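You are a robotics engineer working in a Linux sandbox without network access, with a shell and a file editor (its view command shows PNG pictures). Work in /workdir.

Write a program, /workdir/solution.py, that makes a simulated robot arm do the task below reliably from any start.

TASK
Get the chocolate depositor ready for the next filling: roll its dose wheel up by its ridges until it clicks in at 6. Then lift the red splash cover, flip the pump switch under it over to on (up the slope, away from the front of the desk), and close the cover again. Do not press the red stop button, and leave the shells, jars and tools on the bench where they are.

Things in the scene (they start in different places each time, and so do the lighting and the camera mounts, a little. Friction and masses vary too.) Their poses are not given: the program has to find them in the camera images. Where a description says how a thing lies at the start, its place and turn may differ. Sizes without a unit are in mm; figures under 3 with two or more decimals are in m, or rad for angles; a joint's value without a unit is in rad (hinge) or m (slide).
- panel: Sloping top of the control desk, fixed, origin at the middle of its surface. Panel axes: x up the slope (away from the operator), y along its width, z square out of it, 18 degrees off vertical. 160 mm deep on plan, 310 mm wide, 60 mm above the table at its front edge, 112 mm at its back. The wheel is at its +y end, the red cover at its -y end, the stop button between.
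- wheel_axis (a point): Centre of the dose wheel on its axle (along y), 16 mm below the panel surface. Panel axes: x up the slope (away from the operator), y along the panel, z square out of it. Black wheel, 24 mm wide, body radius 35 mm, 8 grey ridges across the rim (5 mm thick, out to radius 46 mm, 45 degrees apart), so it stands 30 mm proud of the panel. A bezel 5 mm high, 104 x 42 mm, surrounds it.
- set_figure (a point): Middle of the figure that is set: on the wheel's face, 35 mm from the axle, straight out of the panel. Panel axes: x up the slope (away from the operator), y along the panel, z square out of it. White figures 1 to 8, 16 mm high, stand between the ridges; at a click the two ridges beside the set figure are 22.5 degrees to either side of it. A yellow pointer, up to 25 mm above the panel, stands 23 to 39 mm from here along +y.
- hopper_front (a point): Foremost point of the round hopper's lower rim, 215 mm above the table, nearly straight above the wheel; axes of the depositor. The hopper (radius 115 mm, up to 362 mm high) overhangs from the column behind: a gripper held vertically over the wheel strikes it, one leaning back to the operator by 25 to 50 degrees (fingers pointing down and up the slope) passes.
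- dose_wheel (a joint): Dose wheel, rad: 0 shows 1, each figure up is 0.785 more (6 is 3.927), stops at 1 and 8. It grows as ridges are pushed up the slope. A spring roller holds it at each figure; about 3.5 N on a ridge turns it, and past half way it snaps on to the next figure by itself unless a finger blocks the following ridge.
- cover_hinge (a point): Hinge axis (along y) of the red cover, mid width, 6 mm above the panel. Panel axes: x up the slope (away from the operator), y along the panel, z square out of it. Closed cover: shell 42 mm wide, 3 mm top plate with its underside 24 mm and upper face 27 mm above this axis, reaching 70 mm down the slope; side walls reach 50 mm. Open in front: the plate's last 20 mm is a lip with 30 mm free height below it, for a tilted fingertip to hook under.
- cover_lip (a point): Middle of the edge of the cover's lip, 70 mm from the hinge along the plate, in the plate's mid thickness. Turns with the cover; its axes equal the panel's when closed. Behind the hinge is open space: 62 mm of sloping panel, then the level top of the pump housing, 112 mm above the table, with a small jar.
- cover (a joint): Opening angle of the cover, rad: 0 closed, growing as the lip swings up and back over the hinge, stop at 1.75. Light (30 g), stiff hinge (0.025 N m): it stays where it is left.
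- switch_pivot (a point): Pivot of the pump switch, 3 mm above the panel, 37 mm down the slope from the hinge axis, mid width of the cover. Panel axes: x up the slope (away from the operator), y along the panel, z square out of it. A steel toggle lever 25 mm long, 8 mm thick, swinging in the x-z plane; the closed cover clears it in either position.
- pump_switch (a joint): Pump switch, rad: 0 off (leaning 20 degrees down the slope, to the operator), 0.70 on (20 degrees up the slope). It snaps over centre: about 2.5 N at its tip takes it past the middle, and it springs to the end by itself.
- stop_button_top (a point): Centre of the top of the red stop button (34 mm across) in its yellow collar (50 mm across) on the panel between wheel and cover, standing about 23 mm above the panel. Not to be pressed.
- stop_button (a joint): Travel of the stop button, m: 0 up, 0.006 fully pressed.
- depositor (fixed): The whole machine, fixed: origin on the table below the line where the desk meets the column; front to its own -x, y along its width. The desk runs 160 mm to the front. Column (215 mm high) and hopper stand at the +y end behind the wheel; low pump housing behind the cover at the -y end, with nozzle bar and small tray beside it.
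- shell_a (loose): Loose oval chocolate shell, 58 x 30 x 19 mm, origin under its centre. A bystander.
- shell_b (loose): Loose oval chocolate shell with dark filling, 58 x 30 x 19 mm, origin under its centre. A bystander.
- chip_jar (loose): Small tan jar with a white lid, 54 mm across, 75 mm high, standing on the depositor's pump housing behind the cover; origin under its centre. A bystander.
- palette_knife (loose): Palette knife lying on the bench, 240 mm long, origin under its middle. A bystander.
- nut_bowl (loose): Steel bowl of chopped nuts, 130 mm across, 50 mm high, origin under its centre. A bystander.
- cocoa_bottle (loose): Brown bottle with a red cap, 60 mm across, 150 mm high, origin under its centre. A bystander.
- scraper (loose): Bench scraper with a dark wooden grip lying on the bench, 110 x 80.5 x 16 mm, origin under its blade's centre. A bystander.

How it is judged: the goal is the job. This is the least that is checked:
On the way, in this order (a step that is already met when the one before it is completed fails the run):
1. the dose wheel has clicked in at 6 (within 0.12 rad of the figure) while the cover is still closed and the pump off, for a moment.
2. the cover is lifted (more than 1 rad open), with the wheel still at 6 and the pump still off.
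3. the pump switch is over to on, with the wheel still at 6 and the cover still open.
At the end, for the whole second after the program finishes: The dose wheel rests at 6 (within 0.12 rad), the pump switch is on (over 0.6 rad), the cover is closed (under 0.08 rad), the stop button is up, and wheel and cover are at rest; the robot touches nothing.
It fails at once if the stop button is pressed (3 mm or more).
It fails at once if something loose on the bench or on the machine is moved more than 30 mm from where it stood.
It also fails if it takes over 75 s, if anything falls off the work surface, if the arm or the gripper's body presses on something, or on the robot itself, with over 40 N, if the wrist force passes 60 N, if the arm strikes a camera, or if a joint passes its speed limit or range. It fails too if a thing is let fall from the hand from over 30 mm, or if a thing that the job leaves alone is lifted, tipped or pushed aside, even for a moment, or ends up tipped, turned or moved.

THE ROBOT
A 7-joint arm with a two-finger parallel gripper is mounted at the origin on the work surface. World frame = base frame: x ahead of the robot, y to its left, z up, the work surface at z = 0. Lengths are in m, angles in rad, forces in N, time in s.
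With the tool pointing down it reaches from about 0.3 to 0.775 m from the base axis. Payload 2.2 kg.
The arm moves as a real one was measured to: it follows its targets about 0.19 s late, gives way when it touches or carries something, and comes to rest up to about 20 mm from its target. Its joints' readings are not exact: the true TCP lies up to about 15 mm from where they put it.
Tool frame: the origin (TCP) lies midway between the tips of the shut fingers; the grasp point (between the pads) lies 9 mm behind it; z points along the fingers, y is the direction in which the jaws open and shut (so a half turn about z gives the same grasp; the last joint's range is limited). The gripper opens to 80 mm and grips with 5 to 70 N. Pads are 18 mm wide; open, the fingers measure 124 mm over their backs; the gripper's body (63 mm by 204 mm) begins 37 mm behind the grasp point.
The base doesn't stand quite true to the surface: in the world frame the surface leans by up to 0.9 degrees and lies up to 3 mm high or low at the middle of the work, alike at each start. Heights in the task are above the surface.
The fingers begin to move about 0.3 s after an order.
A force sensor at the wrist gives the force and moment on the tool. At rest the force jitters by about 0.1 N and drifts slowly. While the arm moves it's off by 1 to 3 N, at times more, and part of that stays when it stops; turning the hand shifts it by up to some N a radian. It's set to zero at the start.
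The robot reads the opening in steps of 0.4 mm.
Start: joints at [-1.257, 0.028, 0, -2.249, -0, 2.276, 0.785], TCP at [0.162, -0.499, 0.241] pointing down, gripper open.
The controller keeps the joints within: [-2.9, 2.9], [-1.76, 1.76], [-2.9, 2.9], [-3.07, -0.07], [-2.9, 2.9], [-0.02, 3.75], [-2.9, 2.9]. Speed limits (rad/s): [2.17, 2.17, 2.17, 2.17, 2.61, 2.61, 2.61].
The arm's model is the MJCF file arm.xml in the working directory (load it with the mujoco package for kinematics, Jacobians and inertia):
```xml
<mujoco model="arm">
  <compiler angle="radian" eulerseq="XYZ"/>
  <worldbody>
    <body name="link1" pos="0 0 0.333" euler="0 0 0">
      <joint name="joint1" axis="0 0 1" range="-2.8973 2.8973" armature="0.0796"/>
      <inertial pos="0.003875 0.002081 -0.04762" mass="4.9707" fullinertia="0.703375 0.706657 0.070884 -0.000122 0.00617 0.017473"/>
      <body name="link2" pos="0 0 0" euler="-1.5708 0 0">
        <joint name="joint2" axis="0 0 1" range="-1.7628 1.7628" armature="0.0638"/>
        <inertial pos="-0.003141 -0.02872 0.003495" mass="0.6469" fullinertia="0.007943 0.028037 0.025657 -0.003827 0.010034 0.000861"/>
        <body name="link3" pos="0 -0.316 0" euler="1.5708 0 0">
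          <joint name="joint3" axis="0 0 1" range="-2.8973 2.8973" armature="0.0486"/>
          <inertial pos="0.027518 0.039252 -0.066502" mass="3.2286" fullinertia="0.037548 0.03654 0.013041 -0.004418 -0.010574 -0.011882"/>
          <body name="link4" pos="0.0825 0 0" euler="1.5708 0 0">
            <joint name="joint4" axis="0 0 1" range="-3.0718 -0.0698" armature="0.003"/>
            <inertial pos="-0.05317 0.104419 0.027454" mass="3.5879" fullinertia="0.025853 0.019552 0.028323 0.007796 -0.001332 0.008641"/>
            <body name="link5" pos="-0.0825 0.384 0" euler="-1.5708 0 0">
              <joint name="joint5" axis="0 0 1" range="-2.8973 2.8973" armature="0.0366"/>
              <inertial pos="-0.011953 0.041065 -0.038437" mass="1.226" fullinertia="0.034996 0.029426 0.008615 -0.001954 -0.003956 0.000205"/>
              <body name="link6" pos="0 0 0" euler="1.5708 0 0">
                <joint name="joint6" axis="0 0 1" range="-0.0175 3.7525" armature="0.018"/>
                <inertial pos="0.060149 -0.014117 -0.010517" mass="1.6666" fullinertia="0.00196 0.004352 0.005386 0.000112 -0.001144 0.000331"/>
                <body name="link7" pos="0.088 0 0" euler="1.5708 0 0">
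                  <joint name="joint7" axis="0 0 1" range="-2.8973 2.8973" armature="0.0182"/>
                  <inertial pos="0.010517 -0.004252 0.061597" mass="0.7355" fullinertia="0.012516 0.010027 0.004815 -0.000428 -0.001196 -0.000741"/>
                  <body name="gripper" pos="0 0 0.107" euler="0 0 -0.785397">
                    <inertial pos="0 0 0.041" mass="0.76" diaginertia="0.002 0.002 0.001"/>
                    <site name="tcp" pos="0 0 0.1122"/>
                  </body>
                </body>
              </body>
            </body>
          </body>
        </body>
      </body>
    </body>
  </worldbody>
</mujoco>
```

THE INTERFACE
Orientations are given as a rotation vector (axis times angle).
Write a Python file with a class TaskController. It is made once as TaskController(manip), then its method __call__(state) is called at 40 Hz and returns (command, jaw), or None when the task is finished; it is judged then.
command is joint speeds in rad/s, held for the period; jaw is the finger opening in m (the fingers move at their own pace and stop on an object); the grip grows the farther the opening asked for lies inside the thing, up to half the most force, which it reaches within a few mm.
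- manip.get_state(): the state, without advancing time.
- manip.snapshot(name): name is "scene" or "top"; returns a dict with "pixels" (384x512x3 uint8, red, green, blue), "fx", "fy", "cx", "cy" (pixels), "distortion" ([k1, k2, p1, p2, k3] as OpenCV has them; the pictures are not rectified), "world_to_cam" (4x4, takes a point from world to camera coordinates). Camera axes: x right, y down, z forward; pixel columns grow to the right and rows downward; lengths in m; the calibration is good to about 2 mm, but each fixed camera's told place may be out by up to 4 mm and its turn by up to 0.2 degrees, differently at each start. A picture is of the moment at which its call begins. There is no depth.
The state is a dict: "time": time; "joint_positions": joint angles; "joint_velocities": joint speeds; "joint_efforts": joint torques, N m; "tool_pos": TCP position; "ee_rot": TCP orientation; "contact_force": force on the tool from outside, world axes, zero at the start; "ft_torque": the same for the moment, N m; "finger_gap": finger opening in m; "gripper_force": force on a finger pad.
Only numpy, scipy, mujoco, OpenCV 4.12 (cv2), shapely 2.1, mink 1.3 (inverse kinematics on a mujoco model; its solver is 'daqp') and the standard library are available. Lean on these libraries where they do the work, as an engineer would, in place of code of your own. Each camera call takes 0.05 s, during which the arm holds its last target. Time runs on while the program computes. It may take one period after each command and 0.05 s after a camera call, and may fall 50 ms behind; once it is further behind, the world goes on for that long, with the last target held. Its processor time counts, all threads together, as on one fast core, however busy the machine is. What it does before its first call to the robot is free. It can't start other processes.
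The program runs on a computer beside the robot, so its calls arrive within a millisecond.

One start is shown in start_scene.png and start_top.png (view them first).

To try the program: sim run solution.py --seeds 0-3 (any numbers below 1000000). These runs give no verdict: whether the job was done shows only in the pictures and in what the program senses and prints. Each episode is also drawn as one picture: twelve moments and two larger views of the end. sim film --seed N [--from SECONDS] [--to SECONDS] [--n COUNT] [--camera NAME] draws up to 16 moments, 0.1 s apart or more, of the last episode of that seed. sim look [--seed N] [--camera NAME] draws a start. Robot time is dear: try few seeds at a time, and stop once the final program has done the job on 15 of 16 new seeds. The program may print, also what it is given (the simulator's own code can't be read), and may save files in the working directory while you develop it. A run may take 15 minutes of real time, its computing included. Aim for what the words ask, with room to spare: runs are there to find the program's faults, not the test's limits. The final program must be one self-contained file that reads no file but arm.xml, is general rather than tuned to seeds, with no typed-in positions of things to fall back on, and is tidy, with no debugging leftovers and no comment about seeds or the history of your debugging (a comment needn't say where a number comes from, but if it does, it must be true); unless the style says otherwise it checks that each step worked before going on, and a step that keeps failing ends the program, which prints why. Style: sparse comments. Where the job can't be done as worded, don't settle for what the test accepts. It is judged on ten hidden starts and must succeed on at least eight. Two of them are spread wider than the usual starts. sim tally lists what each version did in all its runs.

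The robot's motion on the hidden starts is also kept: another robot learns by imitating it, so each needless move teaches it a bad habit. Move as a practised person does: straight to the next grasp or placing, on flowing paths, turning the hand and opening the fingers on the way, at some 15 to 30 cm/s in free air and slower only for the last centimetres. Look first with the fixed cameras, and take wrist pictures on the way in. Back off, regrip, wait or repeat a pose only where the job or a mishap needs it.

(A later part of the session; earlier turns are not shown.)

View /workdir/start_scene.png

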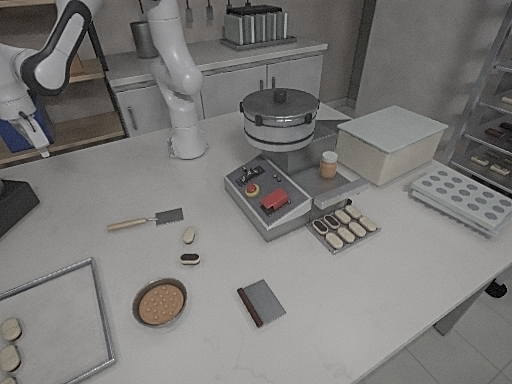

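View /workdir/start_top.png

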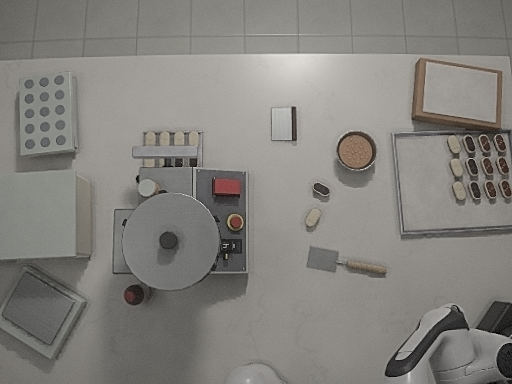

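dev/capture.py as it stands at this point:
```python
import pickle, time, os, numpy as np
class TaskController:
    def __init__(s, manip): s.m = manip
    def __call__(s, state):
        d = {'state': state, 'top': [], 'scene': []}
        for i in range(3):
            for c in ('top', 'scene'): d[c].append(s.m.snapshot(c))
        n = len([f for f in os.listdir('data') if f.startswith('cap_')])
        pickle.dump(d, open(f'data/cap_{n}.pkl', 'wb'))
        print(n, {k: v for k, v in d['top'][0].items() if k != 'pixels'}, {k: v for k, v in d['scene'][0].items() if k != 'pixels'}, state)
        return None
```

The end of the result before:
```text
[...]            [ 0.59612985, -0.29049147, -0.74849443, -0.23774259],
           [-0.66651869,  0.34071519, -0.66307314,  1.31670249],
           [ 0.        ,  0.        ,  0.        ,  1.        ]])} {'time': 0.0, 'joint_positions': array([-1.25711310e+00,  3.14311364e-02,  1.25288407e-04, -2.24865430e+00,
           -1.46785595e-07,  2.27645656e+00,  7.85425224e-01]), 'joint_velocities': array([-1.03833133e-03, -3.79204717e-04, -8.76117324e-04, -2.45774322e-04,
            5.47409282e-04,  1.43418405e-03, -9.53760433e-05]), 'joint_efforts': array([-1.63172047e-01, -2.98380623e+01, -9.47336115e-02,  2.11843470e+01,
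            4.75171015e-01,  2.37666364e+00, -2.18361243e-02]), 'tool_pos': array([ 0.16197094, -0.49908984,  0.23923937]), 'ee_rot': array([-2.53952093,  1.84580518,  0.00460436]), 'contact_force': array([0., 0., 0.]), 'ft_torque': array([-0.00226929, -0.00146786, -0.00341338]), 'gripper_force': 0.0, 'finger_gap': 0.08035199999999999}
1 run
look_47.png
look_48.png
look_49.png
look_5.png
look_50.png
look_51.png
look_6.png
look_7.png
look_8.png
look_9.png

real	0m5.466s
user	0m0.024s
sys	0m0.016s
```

```bash
cd /workdir; ls data; ls -t pics | head -3; sed -i 's/print(n, .*/print(n)/' dev/capture.py; time sim run dev/capture.py --seeds 1-15 | grep -v peaks | tr '\n' ' '; ls data
```

```text
cap_0.pkl
look_51.png
look_50.png
look_49.png
seed 1: ran (1.6 s)   printed:     4 seed 2: ran (1.6 s)   printed:     3 seed 3: ran (1.6 s)   printed:     1 seed 4: ran (1.6 s)   printed:     2 seed 5: ran (1.6 s)   printed:     6 seed 6: ran (1.6 s)   printed:     7 seed 7: ran (1.6 s)   printed:     5 seed 8: ran (1.6 s)   printed:     8 seed 9: ran (1.6 s)   printed:     10 seed 10: ran (1.6 s)   printed:     9 seed 11: ran (1.6 s)   printed:     11 seed 12: ran (1.6 s)   printed:     12 seed 13: ran (1.6 s)   printed:     13 seed 14: ran (1.6 s)   printed:     14 seed 15: ran (1.6 s)   printed:     15 15 run cap_0.pkl
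cap_1.pkl
cap_10.pkl
cap_11.pkl
cap_12.pkl
cap_13.pkl
cap_14.pkl
cap_15.pkl
cap_2.pkl
cap_3.pkl
cap_4.pkl
cap_5.pkl
cap_6.pkl
cap_7.pkl
cap_8.pkl
cap_9.pkl

real	0m24.741s
user	0m0.043s
sys	0m0.017s
```

```bash
cd /workdir/data; for p in 0:0 4:1 3:2 1:3 2:4 6:5 7:6 5:7 8:8 10:9 9:10 11:11 12:12 13:13 14:14 15:15; do mv cap_${p%:*}.pkl s${p#*:}.pkl; done; cd ..; cat > dev/common.py <<'E'
import pickle, cv2, numpy as np
np.set_printoptions(precision=4, suppress=True, linewidth=160)
def load(s): return pickle.load(open(f'/workdir/data/s{s}.pkl','rb'))
def avg(d,c): return np.mean([x['pixels'] for x in d[c]],0)
def red(im):
    im=im.astype(float); r,g,b=im[...,0],im[...,1],im[...,2]
    return (r>1.6*g)&(r>1.5*b)&(r>60)&(abs(g-b)<0.15*r)
E
cd dev; python -c "
from common import *
for c in ['top','scene']:
    T=[]
    for s in range(16):
        d=load(s); im=avg(d,c); W=d[c][0]['world_to_cam']
        if s<4: print(c,-W[:3,:3].T@W[:3,3],d[c][0]['fx'],np.std([x['pixels'] for x in d[c]],0,ddof=1).mean())
        n,l,st,ce=cv2.connectedComponentsWithStats(red(im).astype('uint8'))
        st[:,4][(ce[:,0]>380)|(ce[:,0]<150)|(ce[:,1]>270)]=0
        k=1+np.argmax(st[1:,4]); x,y=ce[k].astype(int)
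        cr=im[y-20:y+90,x-55:x+45] if c=='top' else im[y-62:y+38,x-60:x+40]
        T.append(cv2.resize(cr.astype('uint8'),None,fx=5,fy=5,interpolation=cv2.INTER_CUBIC)[...,::-1])
    cv2.imwrite(f'/tmp/m_{c}.png',np.vstack([np.hstack(T[i:i+4]) for i in range(0,12,4)]))
"
```

View /tmp/m_top.png

View /tmp/m_scene.png

```text
top [ 0.3568 -0.0168  1.4401] 474.7185543702209 1.661913884611713
top [ 0.3417 -0.0071  1.4627] 474.7185543702209 1.7918181914641846
top [0.3514 0.0108 1.466 ] 474.7185543702209 1.7800925743004603
top [ 0.3647 -0.0061  1.4672] 474.7185543702209 1.7308143861051373
scene [ 1.1342 -0.2882  0.6976] 287.74994287815883 2.8454823270351888
scene [ 1.1363 -0.31    0.661 ] 287.74994287815883 2.6420670710343184
scene [ 1.1542 -0.2836  0.6854] 287.74994287815883 2.629390288525199
scene [ 1.1528 -0.2995  0.6864] 287.74994287815883 2.558502298842963
```

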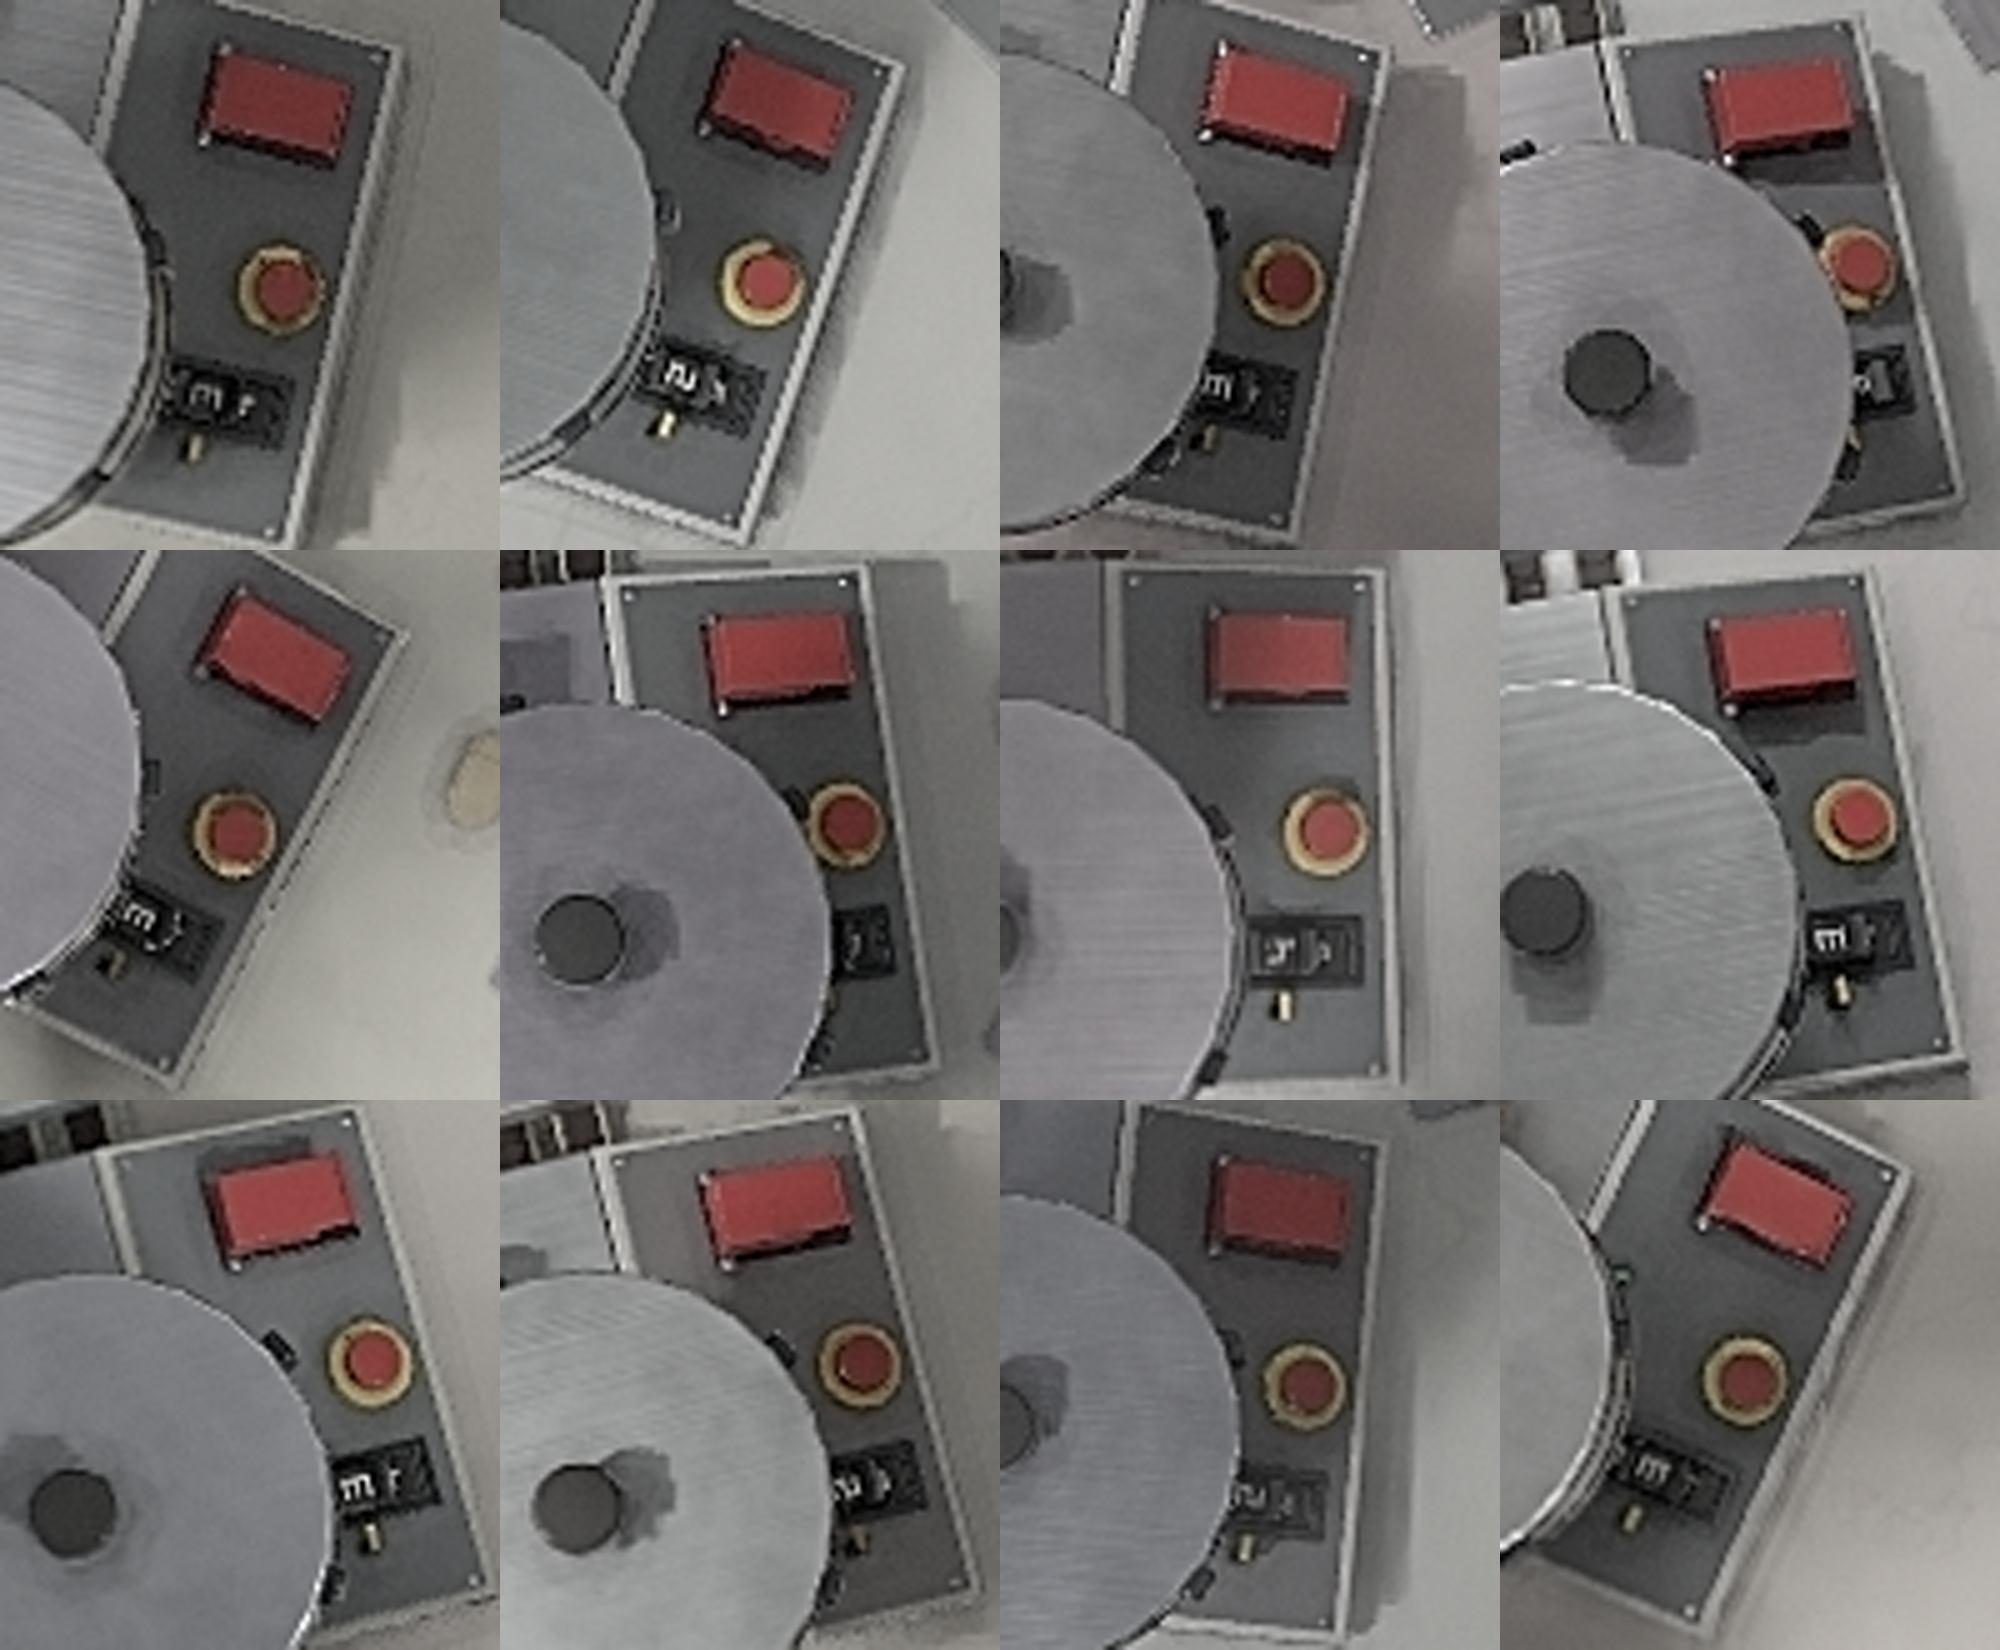

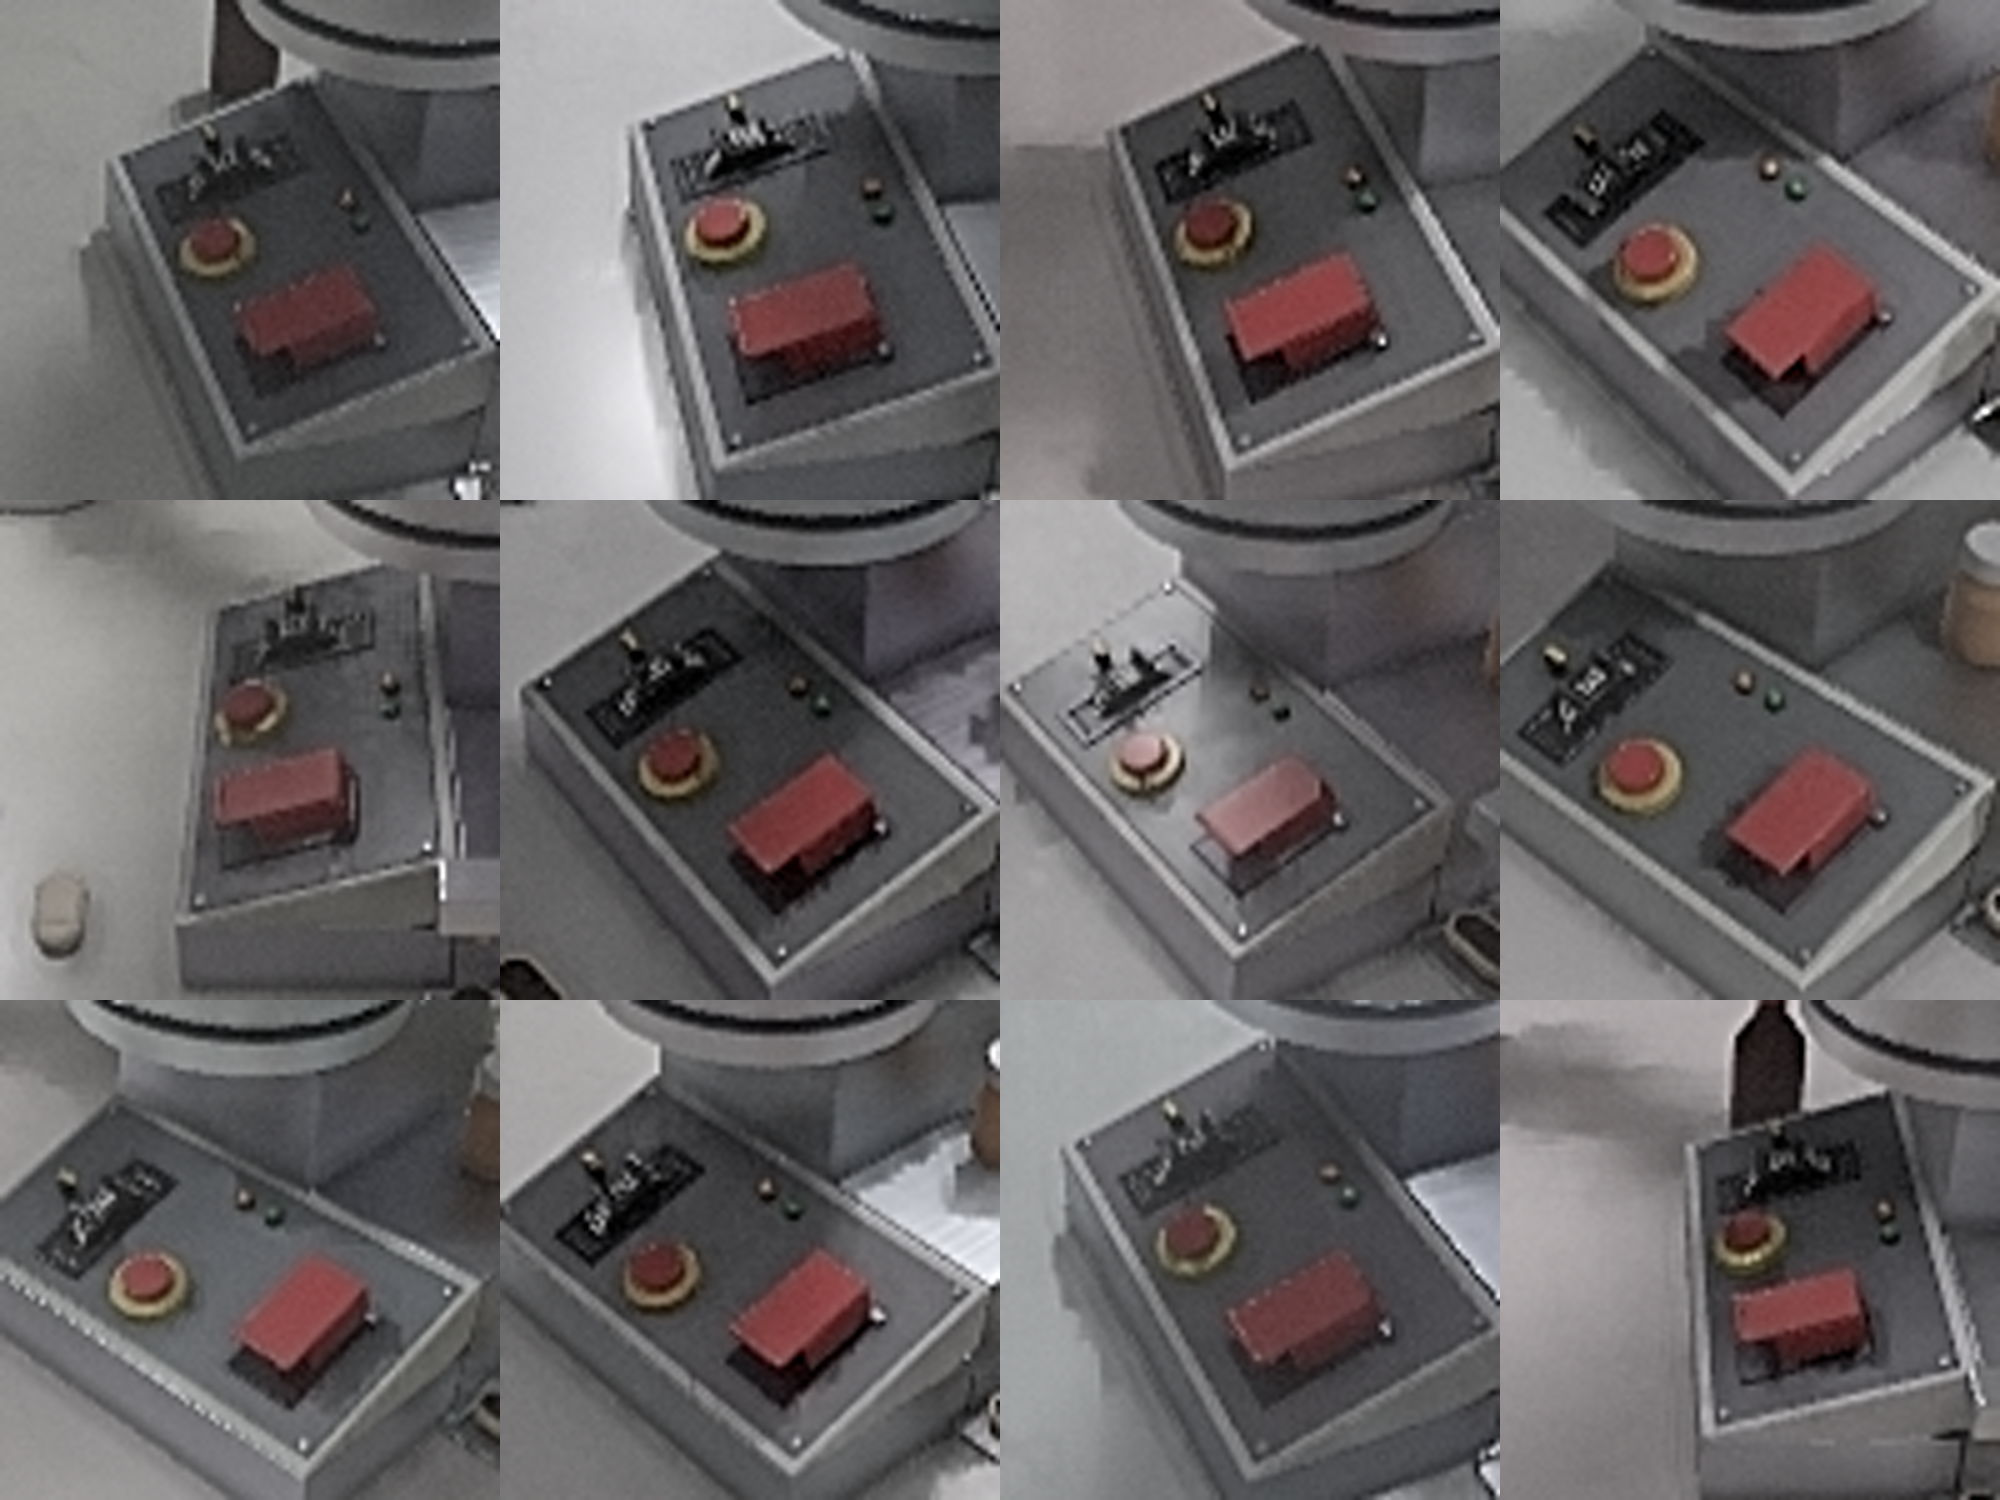

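```bash
cd /workdir/dev; cat >> common.py <<'E'
from scipy.spatial.transform import Rotation as Rot
from scipy.optimize import least_squares
from scipy.ndimage import map_coordinates
SL=np.radians(18)
def proj(cam,P):
    W=cam['world_to_cam']; p=P@W[:3,:3].T+W[:3,3]; xy=p[...,:2]/p[...,2:]
    xy=xy*(1+cam['distortion'][0]*(xy**2).sum(-1,keepdims=True))
    return xy*[cam['fx'],cam['fy']]+[cam['cx'],cam['cy']]
def back(cam,uv,z):
    K=np.array([[cam['fx'],0,cam['cx']],[0,cam['fy'],cam['cy']],[0,0,1]])
    xy=cv2.undistortPoints(np.array(uv,float).reshape(1,1,2),K,cam['distortion']).ravel()
    W=cam['world_to_cam']; o=-W[:3,:3].T@W[:3,3]; d=W[:3,:3].T@np.r_[xy,1]
    return o+d*(z-o[2])/d[2]
def pose(p):
    return Rot.from_euler('ZY',[p[2],-SL]).as_matrix(), np.array([p[0],p[1],0.086+(p[3] if len(p)>3 else 0)])
def pp(cam,p,P):
    R,t=pose(p); return proj(cam,np.asarray(P)@R.T+t)
def rect(cam,im,p,z,xr=(-.1,.1),yr=(-.17,.17),res=.0004):
    X,Y=np.meshgrid(np.arange(xr[1],xr[0],-res),np.arange(yr[1],yr[0],-res),indexing='ij')
    uv=pp(cam,p,np.stack([X,Y,X*0+z],-1)).astype('float32')
    return cv2.remap(im.astype('float32'),uv[...,0],uv[...,1],cv2.INTER_CUBIC)
E
cat > g1.py <<'E'
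from common import *
def edges(a,b):
    P=[];N=[]
    for y in np.linspace(-.14,.14,30): P.append([-a,y,0]);N.append([-1,0,0])
    for y in np.linspace(-.14,-.085,8): P.append([a,y,0]);N.append([1,0,0])
    for x in np.linspace(-.07,.07,16): P.append([x,-b,0]);N.append([0,-1,0])
    for x in np.linspace(-.07,-.03,8): P.append([x,b,0]);N.append([0,1,0])
    return np.array(P),np.array(N,float)
res={};A=[]
for s in range(16):
    d=load(s); cam=d['top'][0]; im=avg(d,'top')
    n,l,st,ce=cv2.connectedComponentsWithStats(red(im).astype('uint8'))
    st[:,4][(ce[:,0]>330)|(ce[:,0]<150)|(ce[:,1]>270)]=0
    k=1+np.argsort(-st[1:,4]); c=back(cam,ce[k[0]],.113); b=back(cam,ce[k[1]],.095)
    yaw=np.arctan2(*(b-c)[1::-1])-np.pi/2-.27
    R=pose([0,0,yaw])[0]; t=c-R@[-.013,-.1,.033]
    p=np.r_[t[:2],yaw,.078,.149]; g=im.mean(2)
    for rng in [5,4,2,1.5]:
        P,N=edges(*p[3:]); u=pp(cam,p[:3],P); nn=pp(cam,p[:3],P+N*.001)-u; nn/=np.linalg.norm(nn,axis=1)[:,None]
        ts=np.arange(-rng,rng+.01,.1); S=u[:,None]+ts[None,:,None]*nn[:,None]
        f=lambda S: map_coordinates(g,[S[...,1],S[...,0]],order=3)
        G=f(S+.5*nn[:,None])-f(S-.5*nn[:,None]); e=u+ts[G.argmax(1)][:,None]*nn
        r=least_squares(lambda p:((pp(cam,p[:3],edges(*p[3:])[0])-e)*nn).sum(1),p,loss='cauchy',f_scale=.3,x_scale=[1,1,10,1,1]); p=r.x
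    print(s,p,np.degrees(p[2]),np.median(abs(r.fun))); res[s]=p[:3]
    A.append([rect(cam,im,p[:3],z) for z in (0,.033)])
pickle.dump(res,open('poses.pkl','wb'))
M=np.median(A,0); out=np.vstack(list(M)).clip(0,255)[...,::-1].astype('uint8').copy()
cv2.imwrite('/tmp/a.png',cv2.resize(out,None,fx=1.5,fy=1.5))
E
python g1.py
```

View /tmp/a.png

```text
0 [ 0.5282  0.1524 -4.9273  0.0754  0.1483] -282.3156220286117 0.1494716883896315
1 [0.6002 0.0911 1.2307 0.0753 0.1478] 70.51333603259323 0.11016832009848682
2 [ 0.5838  0.0275 -4.8918  0.0822  0.1488] -280.2789964006116 0.12090649368441667
3 [ 0.6054 -0.006  -4.4865  0.0822  0.1487] -257.0601765624835 0.10454831233961721
4 [0.511  0.0273 1.1098 0.0749 0.1479] 63.58502425198216 0.09677667910374663
5 [ 0.5282 -0.0023 -4.589   0.0822  0.1481] -262.9321458764358 0.10274657627750194
6 [ 0.5033  0.1206 -4.6661  0.0758  0.1483] -267.34675060703864 0.15030233319750247
7 [ 0.6003  0.1208 -4.4977  0.0818  0.1486] -257.70182778185915 0.10201543229102274
8 [ 0.5484  0.1317 -4.4106  0.0756  0.1486] -252.71117998133914 0.09960931928546521
9 [ 0.5324  0.0802 -4.4856  0.0822  0.1486] -257.00467783582303 0.10020849370613846
10 [ 0.573   0.0264 -4.7798  0.075   0.1481] -273.86039833838345 0.18458137475893044
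11 [0.4866 0.1472 1.1486 0.0752 0.1481] 65.80917696253573 0.09235600409972375
12 [ 0.5589  0.1521 -4.3704  0.0719  0.1466] -250.4029587156863 0.8845308419619184
13 [ 0.5186  0.1425 -4.4974  0.0824  0.1488] -257.68451393738036 0.10157507808571636
14 [ 0.5277 -0.0326 -4.5251  0.0817  0.1486] -259.27174900452246 0.09949252020178939
15 [ 0.5315  0.0075 -4.5342  0.0846  0.1448] -259.79055890700437 0.8621275927562314
```

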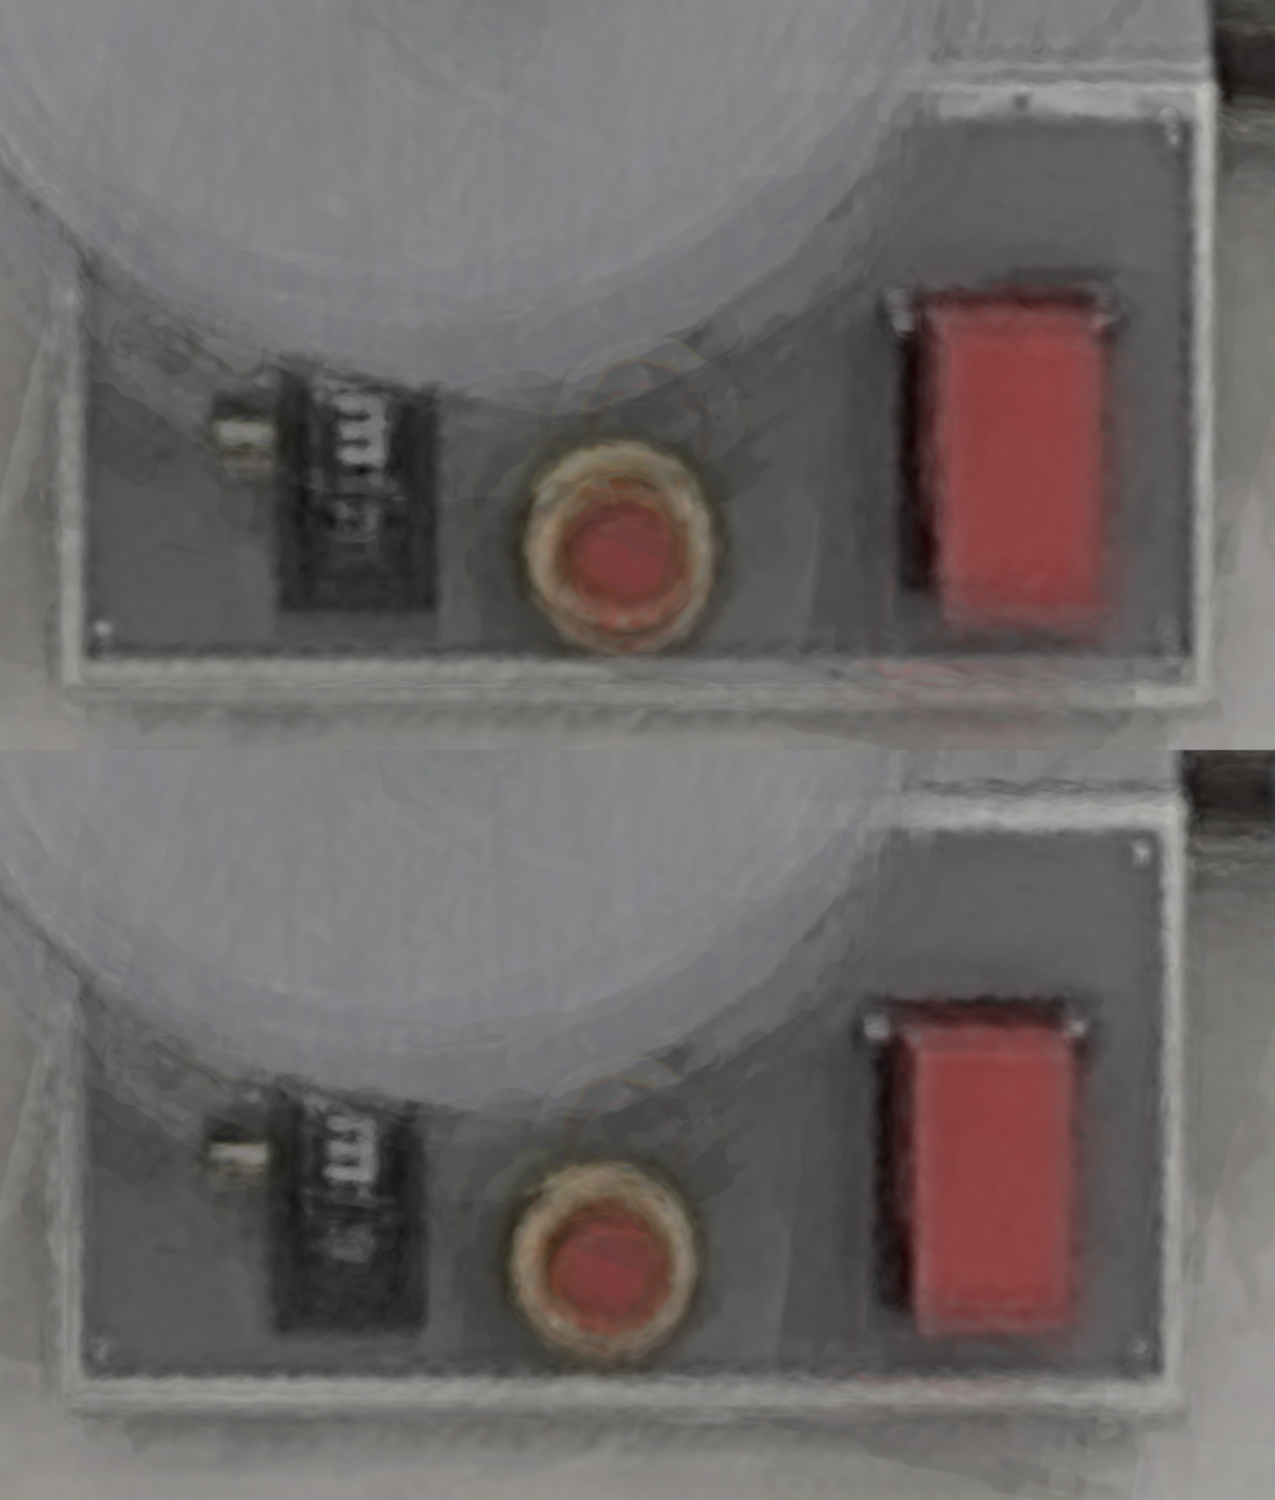

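```bash
cd /workdir/dev; cat > g2.py <<'E'
from common import *
def edges(a,b,c):
    P=[];N=[]
    for y in np.linspace(-.14,.14,30): P.append([-a,y,0]);N.append([-1,0,0])
    for y in np.linspace(-.14,-.085 if c=='top' else .05,10): P.append([a,y,0]);N.append([1,0,0])
    for x in np.linspace(-.07,.07,16): P.append([x,-b,0]);N.append([0,-1,0])
    for x in np.linspace(-.07,-.03 if c=='top' else .03,8): P.append([x,b,0]);N.append([0,1,0])
    return np.array(P),np.array(N,float)
def fit(cam,im,p,c,free):
    g=im.mean(2); P,N=edges(.076,.1484,c)
    u=pp(cam,p[:3],P); nn=pp(cam,p[:3],P+N*.001)-u; nn/=np.linalg.norm(nn,axis=1)[:,None]
    f=lambda S: map_coordinates(g,[S[...,1],S[...,0]],order=1)
    best=(-1e9,)
    for dx in np.arange(-.014,.0141,.002):
      for dy in np.arange(-.014,.0141,.002):
        for dz in np.arange(-.06,.061,.015):
            q=p+[dx,dy,dz]; u=pp(cam,q,P); sc=np.clip((f(u+.7*nn)-f(u-.7*nn))/(f(u-.7*nn)+10),-.8,.8).sum()
            if sc>best[0]: best=(sc,q)
    p=np.r_[best[1],.076,.1484]
    for rng in [1.2,1,1]:
        P,N=edges(*p[3:],c); u=pp(cam,p[:3],P); T=pp(cam,p[:3],P+np.cross([0,0,1],N)*.001)-u; nn=np.c_[T[:,1],-T[:,0]]; nn/=np.linalg.norm(nn,axis=1)[:,None]
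        nn*=np.sign(((pp(cam,p[:3],P+N*.001)-u)*nn).sum(1))[:,None]
        ts=np.arange(-rng,rng+.01,.1); S=u[:,None]+ts[None,:,None]*nn[:,None]
        f=lambda S: map_coordinates(g,[S[...,1],S[...,0]],order=3)
        G=f(S+.5*nn[:,None])-f(S-.5*nn[:,None]); e=u+ts[G.argmax(1)][:,None]*nn
        r=least_squares(lambda p:((pp(cam,p[:3],edges(*p[3:],c)[0])-e)*nn).sum(1),p,loss='cauchy',f_scale=.3,x_scale=[1,1,10,1,1]); p=r.x
    return p,np.median(abs(r.fun))
res={};A=[];B=[]
for s in range(16):
    d=load(s); cam=d['top'][0]; im=avg(d,'top')
    n,l,st,ce=cv2.connectedComponentsWithStats(red(im).astype('uint8'))
    st[:,4][(ce[:,0]>330)|(ce[:,0]<150)|(ce[:,1]>270)]=0
    k=1+np.argsort(-st[1:,4]); c=back(cam,ce[k[0]],.113); b=back(cam,ce[k[1]],.095)
    yaw=(np.arctan2(*(b-c)[1::-1])-np.pi/2-.25)%(2*np.pi)
    R=pose([0,0,yaw])[0]; t=c-R@[-.018,-.095,.033]
    p,e=fit(cam,im,np.r_[t[:2],yaw],'top',1)
    R,t=pose(p[:3]); 
    p2,e2=fit(d['scene'][0],avg(d,'scene'),p[:3],'scene',1)
    print(s,p,'%.2f'%e,p2-np.r_[p[:3],0,0],'%.2f'%e2,(c-t)@R,(b-t)@R); res[s]=dict(top=p[:3],scene=p2[:3])
    A.append([rect(cam,im,p[:3],z) for z in (0,.033)]);B.append([rect(d['scene'][0],avg(d,'scene'),p2[:3],z) for z in (0,.033)])
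pickle.dump(res,open('poses.pkl','wb'))
out=np.hstack([np.vstack(list(np.median(M,0))) for M in (A,B)]).clip(0,255)[...,::-1].astype('uint8').copy()
cv2.imwrite('/tmp/a.png',out)
E
python g2.py
```

View /tmp/a.png

```text
0 [0.5282 0.1523 1.3557 0.0753 0.1483] 0.11 [-0.0103  0.0016  0.0002  0.0757  0.1493] 0.10 [-0.0097 -0.0948  0.0315] [-0.0403  0.0066  0.0226]
1 [0.6002 0.0911 1.2306 0.0753 0.1478] 0.10 [ 0.006  -0.0089  0.0035  0.0748  0.1475] 0.11 [-0.0103 -0.0941  0.0317] [-0.0395  0.0057  0.0223]
2 [0.5824 0.0209 1.3915 0.0751 0.1484] 0.11 [-0.0053  0.001   0.0007  0.0747  0.1484] 0.09 [-0.0079 -0.0929  0.031 ] [-0.0385  0.0066  0.022 ]
3 [ 0.6064 -0.0124  1.797   0.0752  0.1485] 0.10 [0.0007 0.0023 0.0054 0.0749 0.1471] 0.02 [-0.0048 -0.0932  0.0299] [-0.0385  0.0069  0.022 ]
4 [0.511  0.0273 1.1098 0.0749 0.1479] 0.10 [-0.0009  0.0021  0.0053  0.0753  0.15  ] 0.12 [-0.0089 -0.0946  0.0313] [-0.0387  0.005   0.022 ]
5 [ 0.5287 -0.0089  1.694   0.075   0.1478] 0.10 [ 0.0011 -0.0018  0.0068  0.0749  0.1487] 0.01 [-0.0065 -0.0936  0.0305] [-0.0386  0.0066  0.022 ]
6 [0.5033 0.1207 1.6175 0.0758 0.1483] 0.19 [0.0017 0.0016 0.0064 0.0759 0.149 ] 0.08 [-0.0099 -0.0942  0.0316] [-0.0398  0.0073  0.0224]
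7 [0.6011 0.1148 1.7853 0.0753 0.1485] 0.10 [-0.0003  0.0031 -0.0019  0.0757  0.1478] 0.09 [-0.0073 -0.0938  0.0308] [-0.0394  0.0066  0.0223]
8 [0.5485 0.1317 1.8723 0.0756 0.1485] 0.10 [ 0.0059 -0.002   0.0049  0.0751  0.148 ] 0.09 [-0.0081 -0.0936  0.031 ] [-0.0386  0.0066  0.022 ]
9 [0.5337 0.0736 1.7979 0.0752 0.1483] 0.09 [-0.0087  0.0005  0.005   0.0752  0.149 ] 0.09 [-0.0078 -0.0932  0.0309] [-0.0388  0.0065  0.0221]
10 [0.573  0.0265 1.5035 0.0751 0.1481] 0.19 [0.0025 0.003  0.0035 0.075  0.1475] 0.07 [-0.0089 -0.094   0.0313] [-0.0392  0.0069  0.0222]
11 [0.4867 0.1473 1.1481 0.0753 0.1481] 0.10 [ 0.0039 -0.003   0.002   0.0749  0.1474] 0.10 [-0.0095 -0.0942  0.0315] [-0.0394  0.0059  0.0223]
12 [0.5591 0.1409 1.9759 0.0747 0.1493] 0.58 [-0.006  -0.0127 -0.0199  0.0774  0.1502] 0.61 [-0.011 -0.107  0.032] [-0.023  -0.0843  0.0169]
13 [0.5197 0.1359 1.7858 0.0754 0.1486] 0.10 [-0.0043 -0.0015  0.0028  0.0752  0.1482] 0.01 [-0.0088 -0.0946  0.0312] [-0.0391  0.0065  0.0222]
14 [ 0.5287 -0.0379  1.7583  0.0758  0.1485] 0.10 [ 0.0023 -0.0018  0.0036  0.0751  0.1472] 0.00 [-0.0069 -0.0939  0.0306] [-0.0395  0.0072  0.0223]
15 [0.5382 0.0107 1.8696 0.0717 0.1483] 0.42 [ 0.0031 -0.0152 -0.053   0.0745  0.1478] 0.68 [-0.0157 -0.0871  0.0335] [-0.0284 -0.0607  0.0187]
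```

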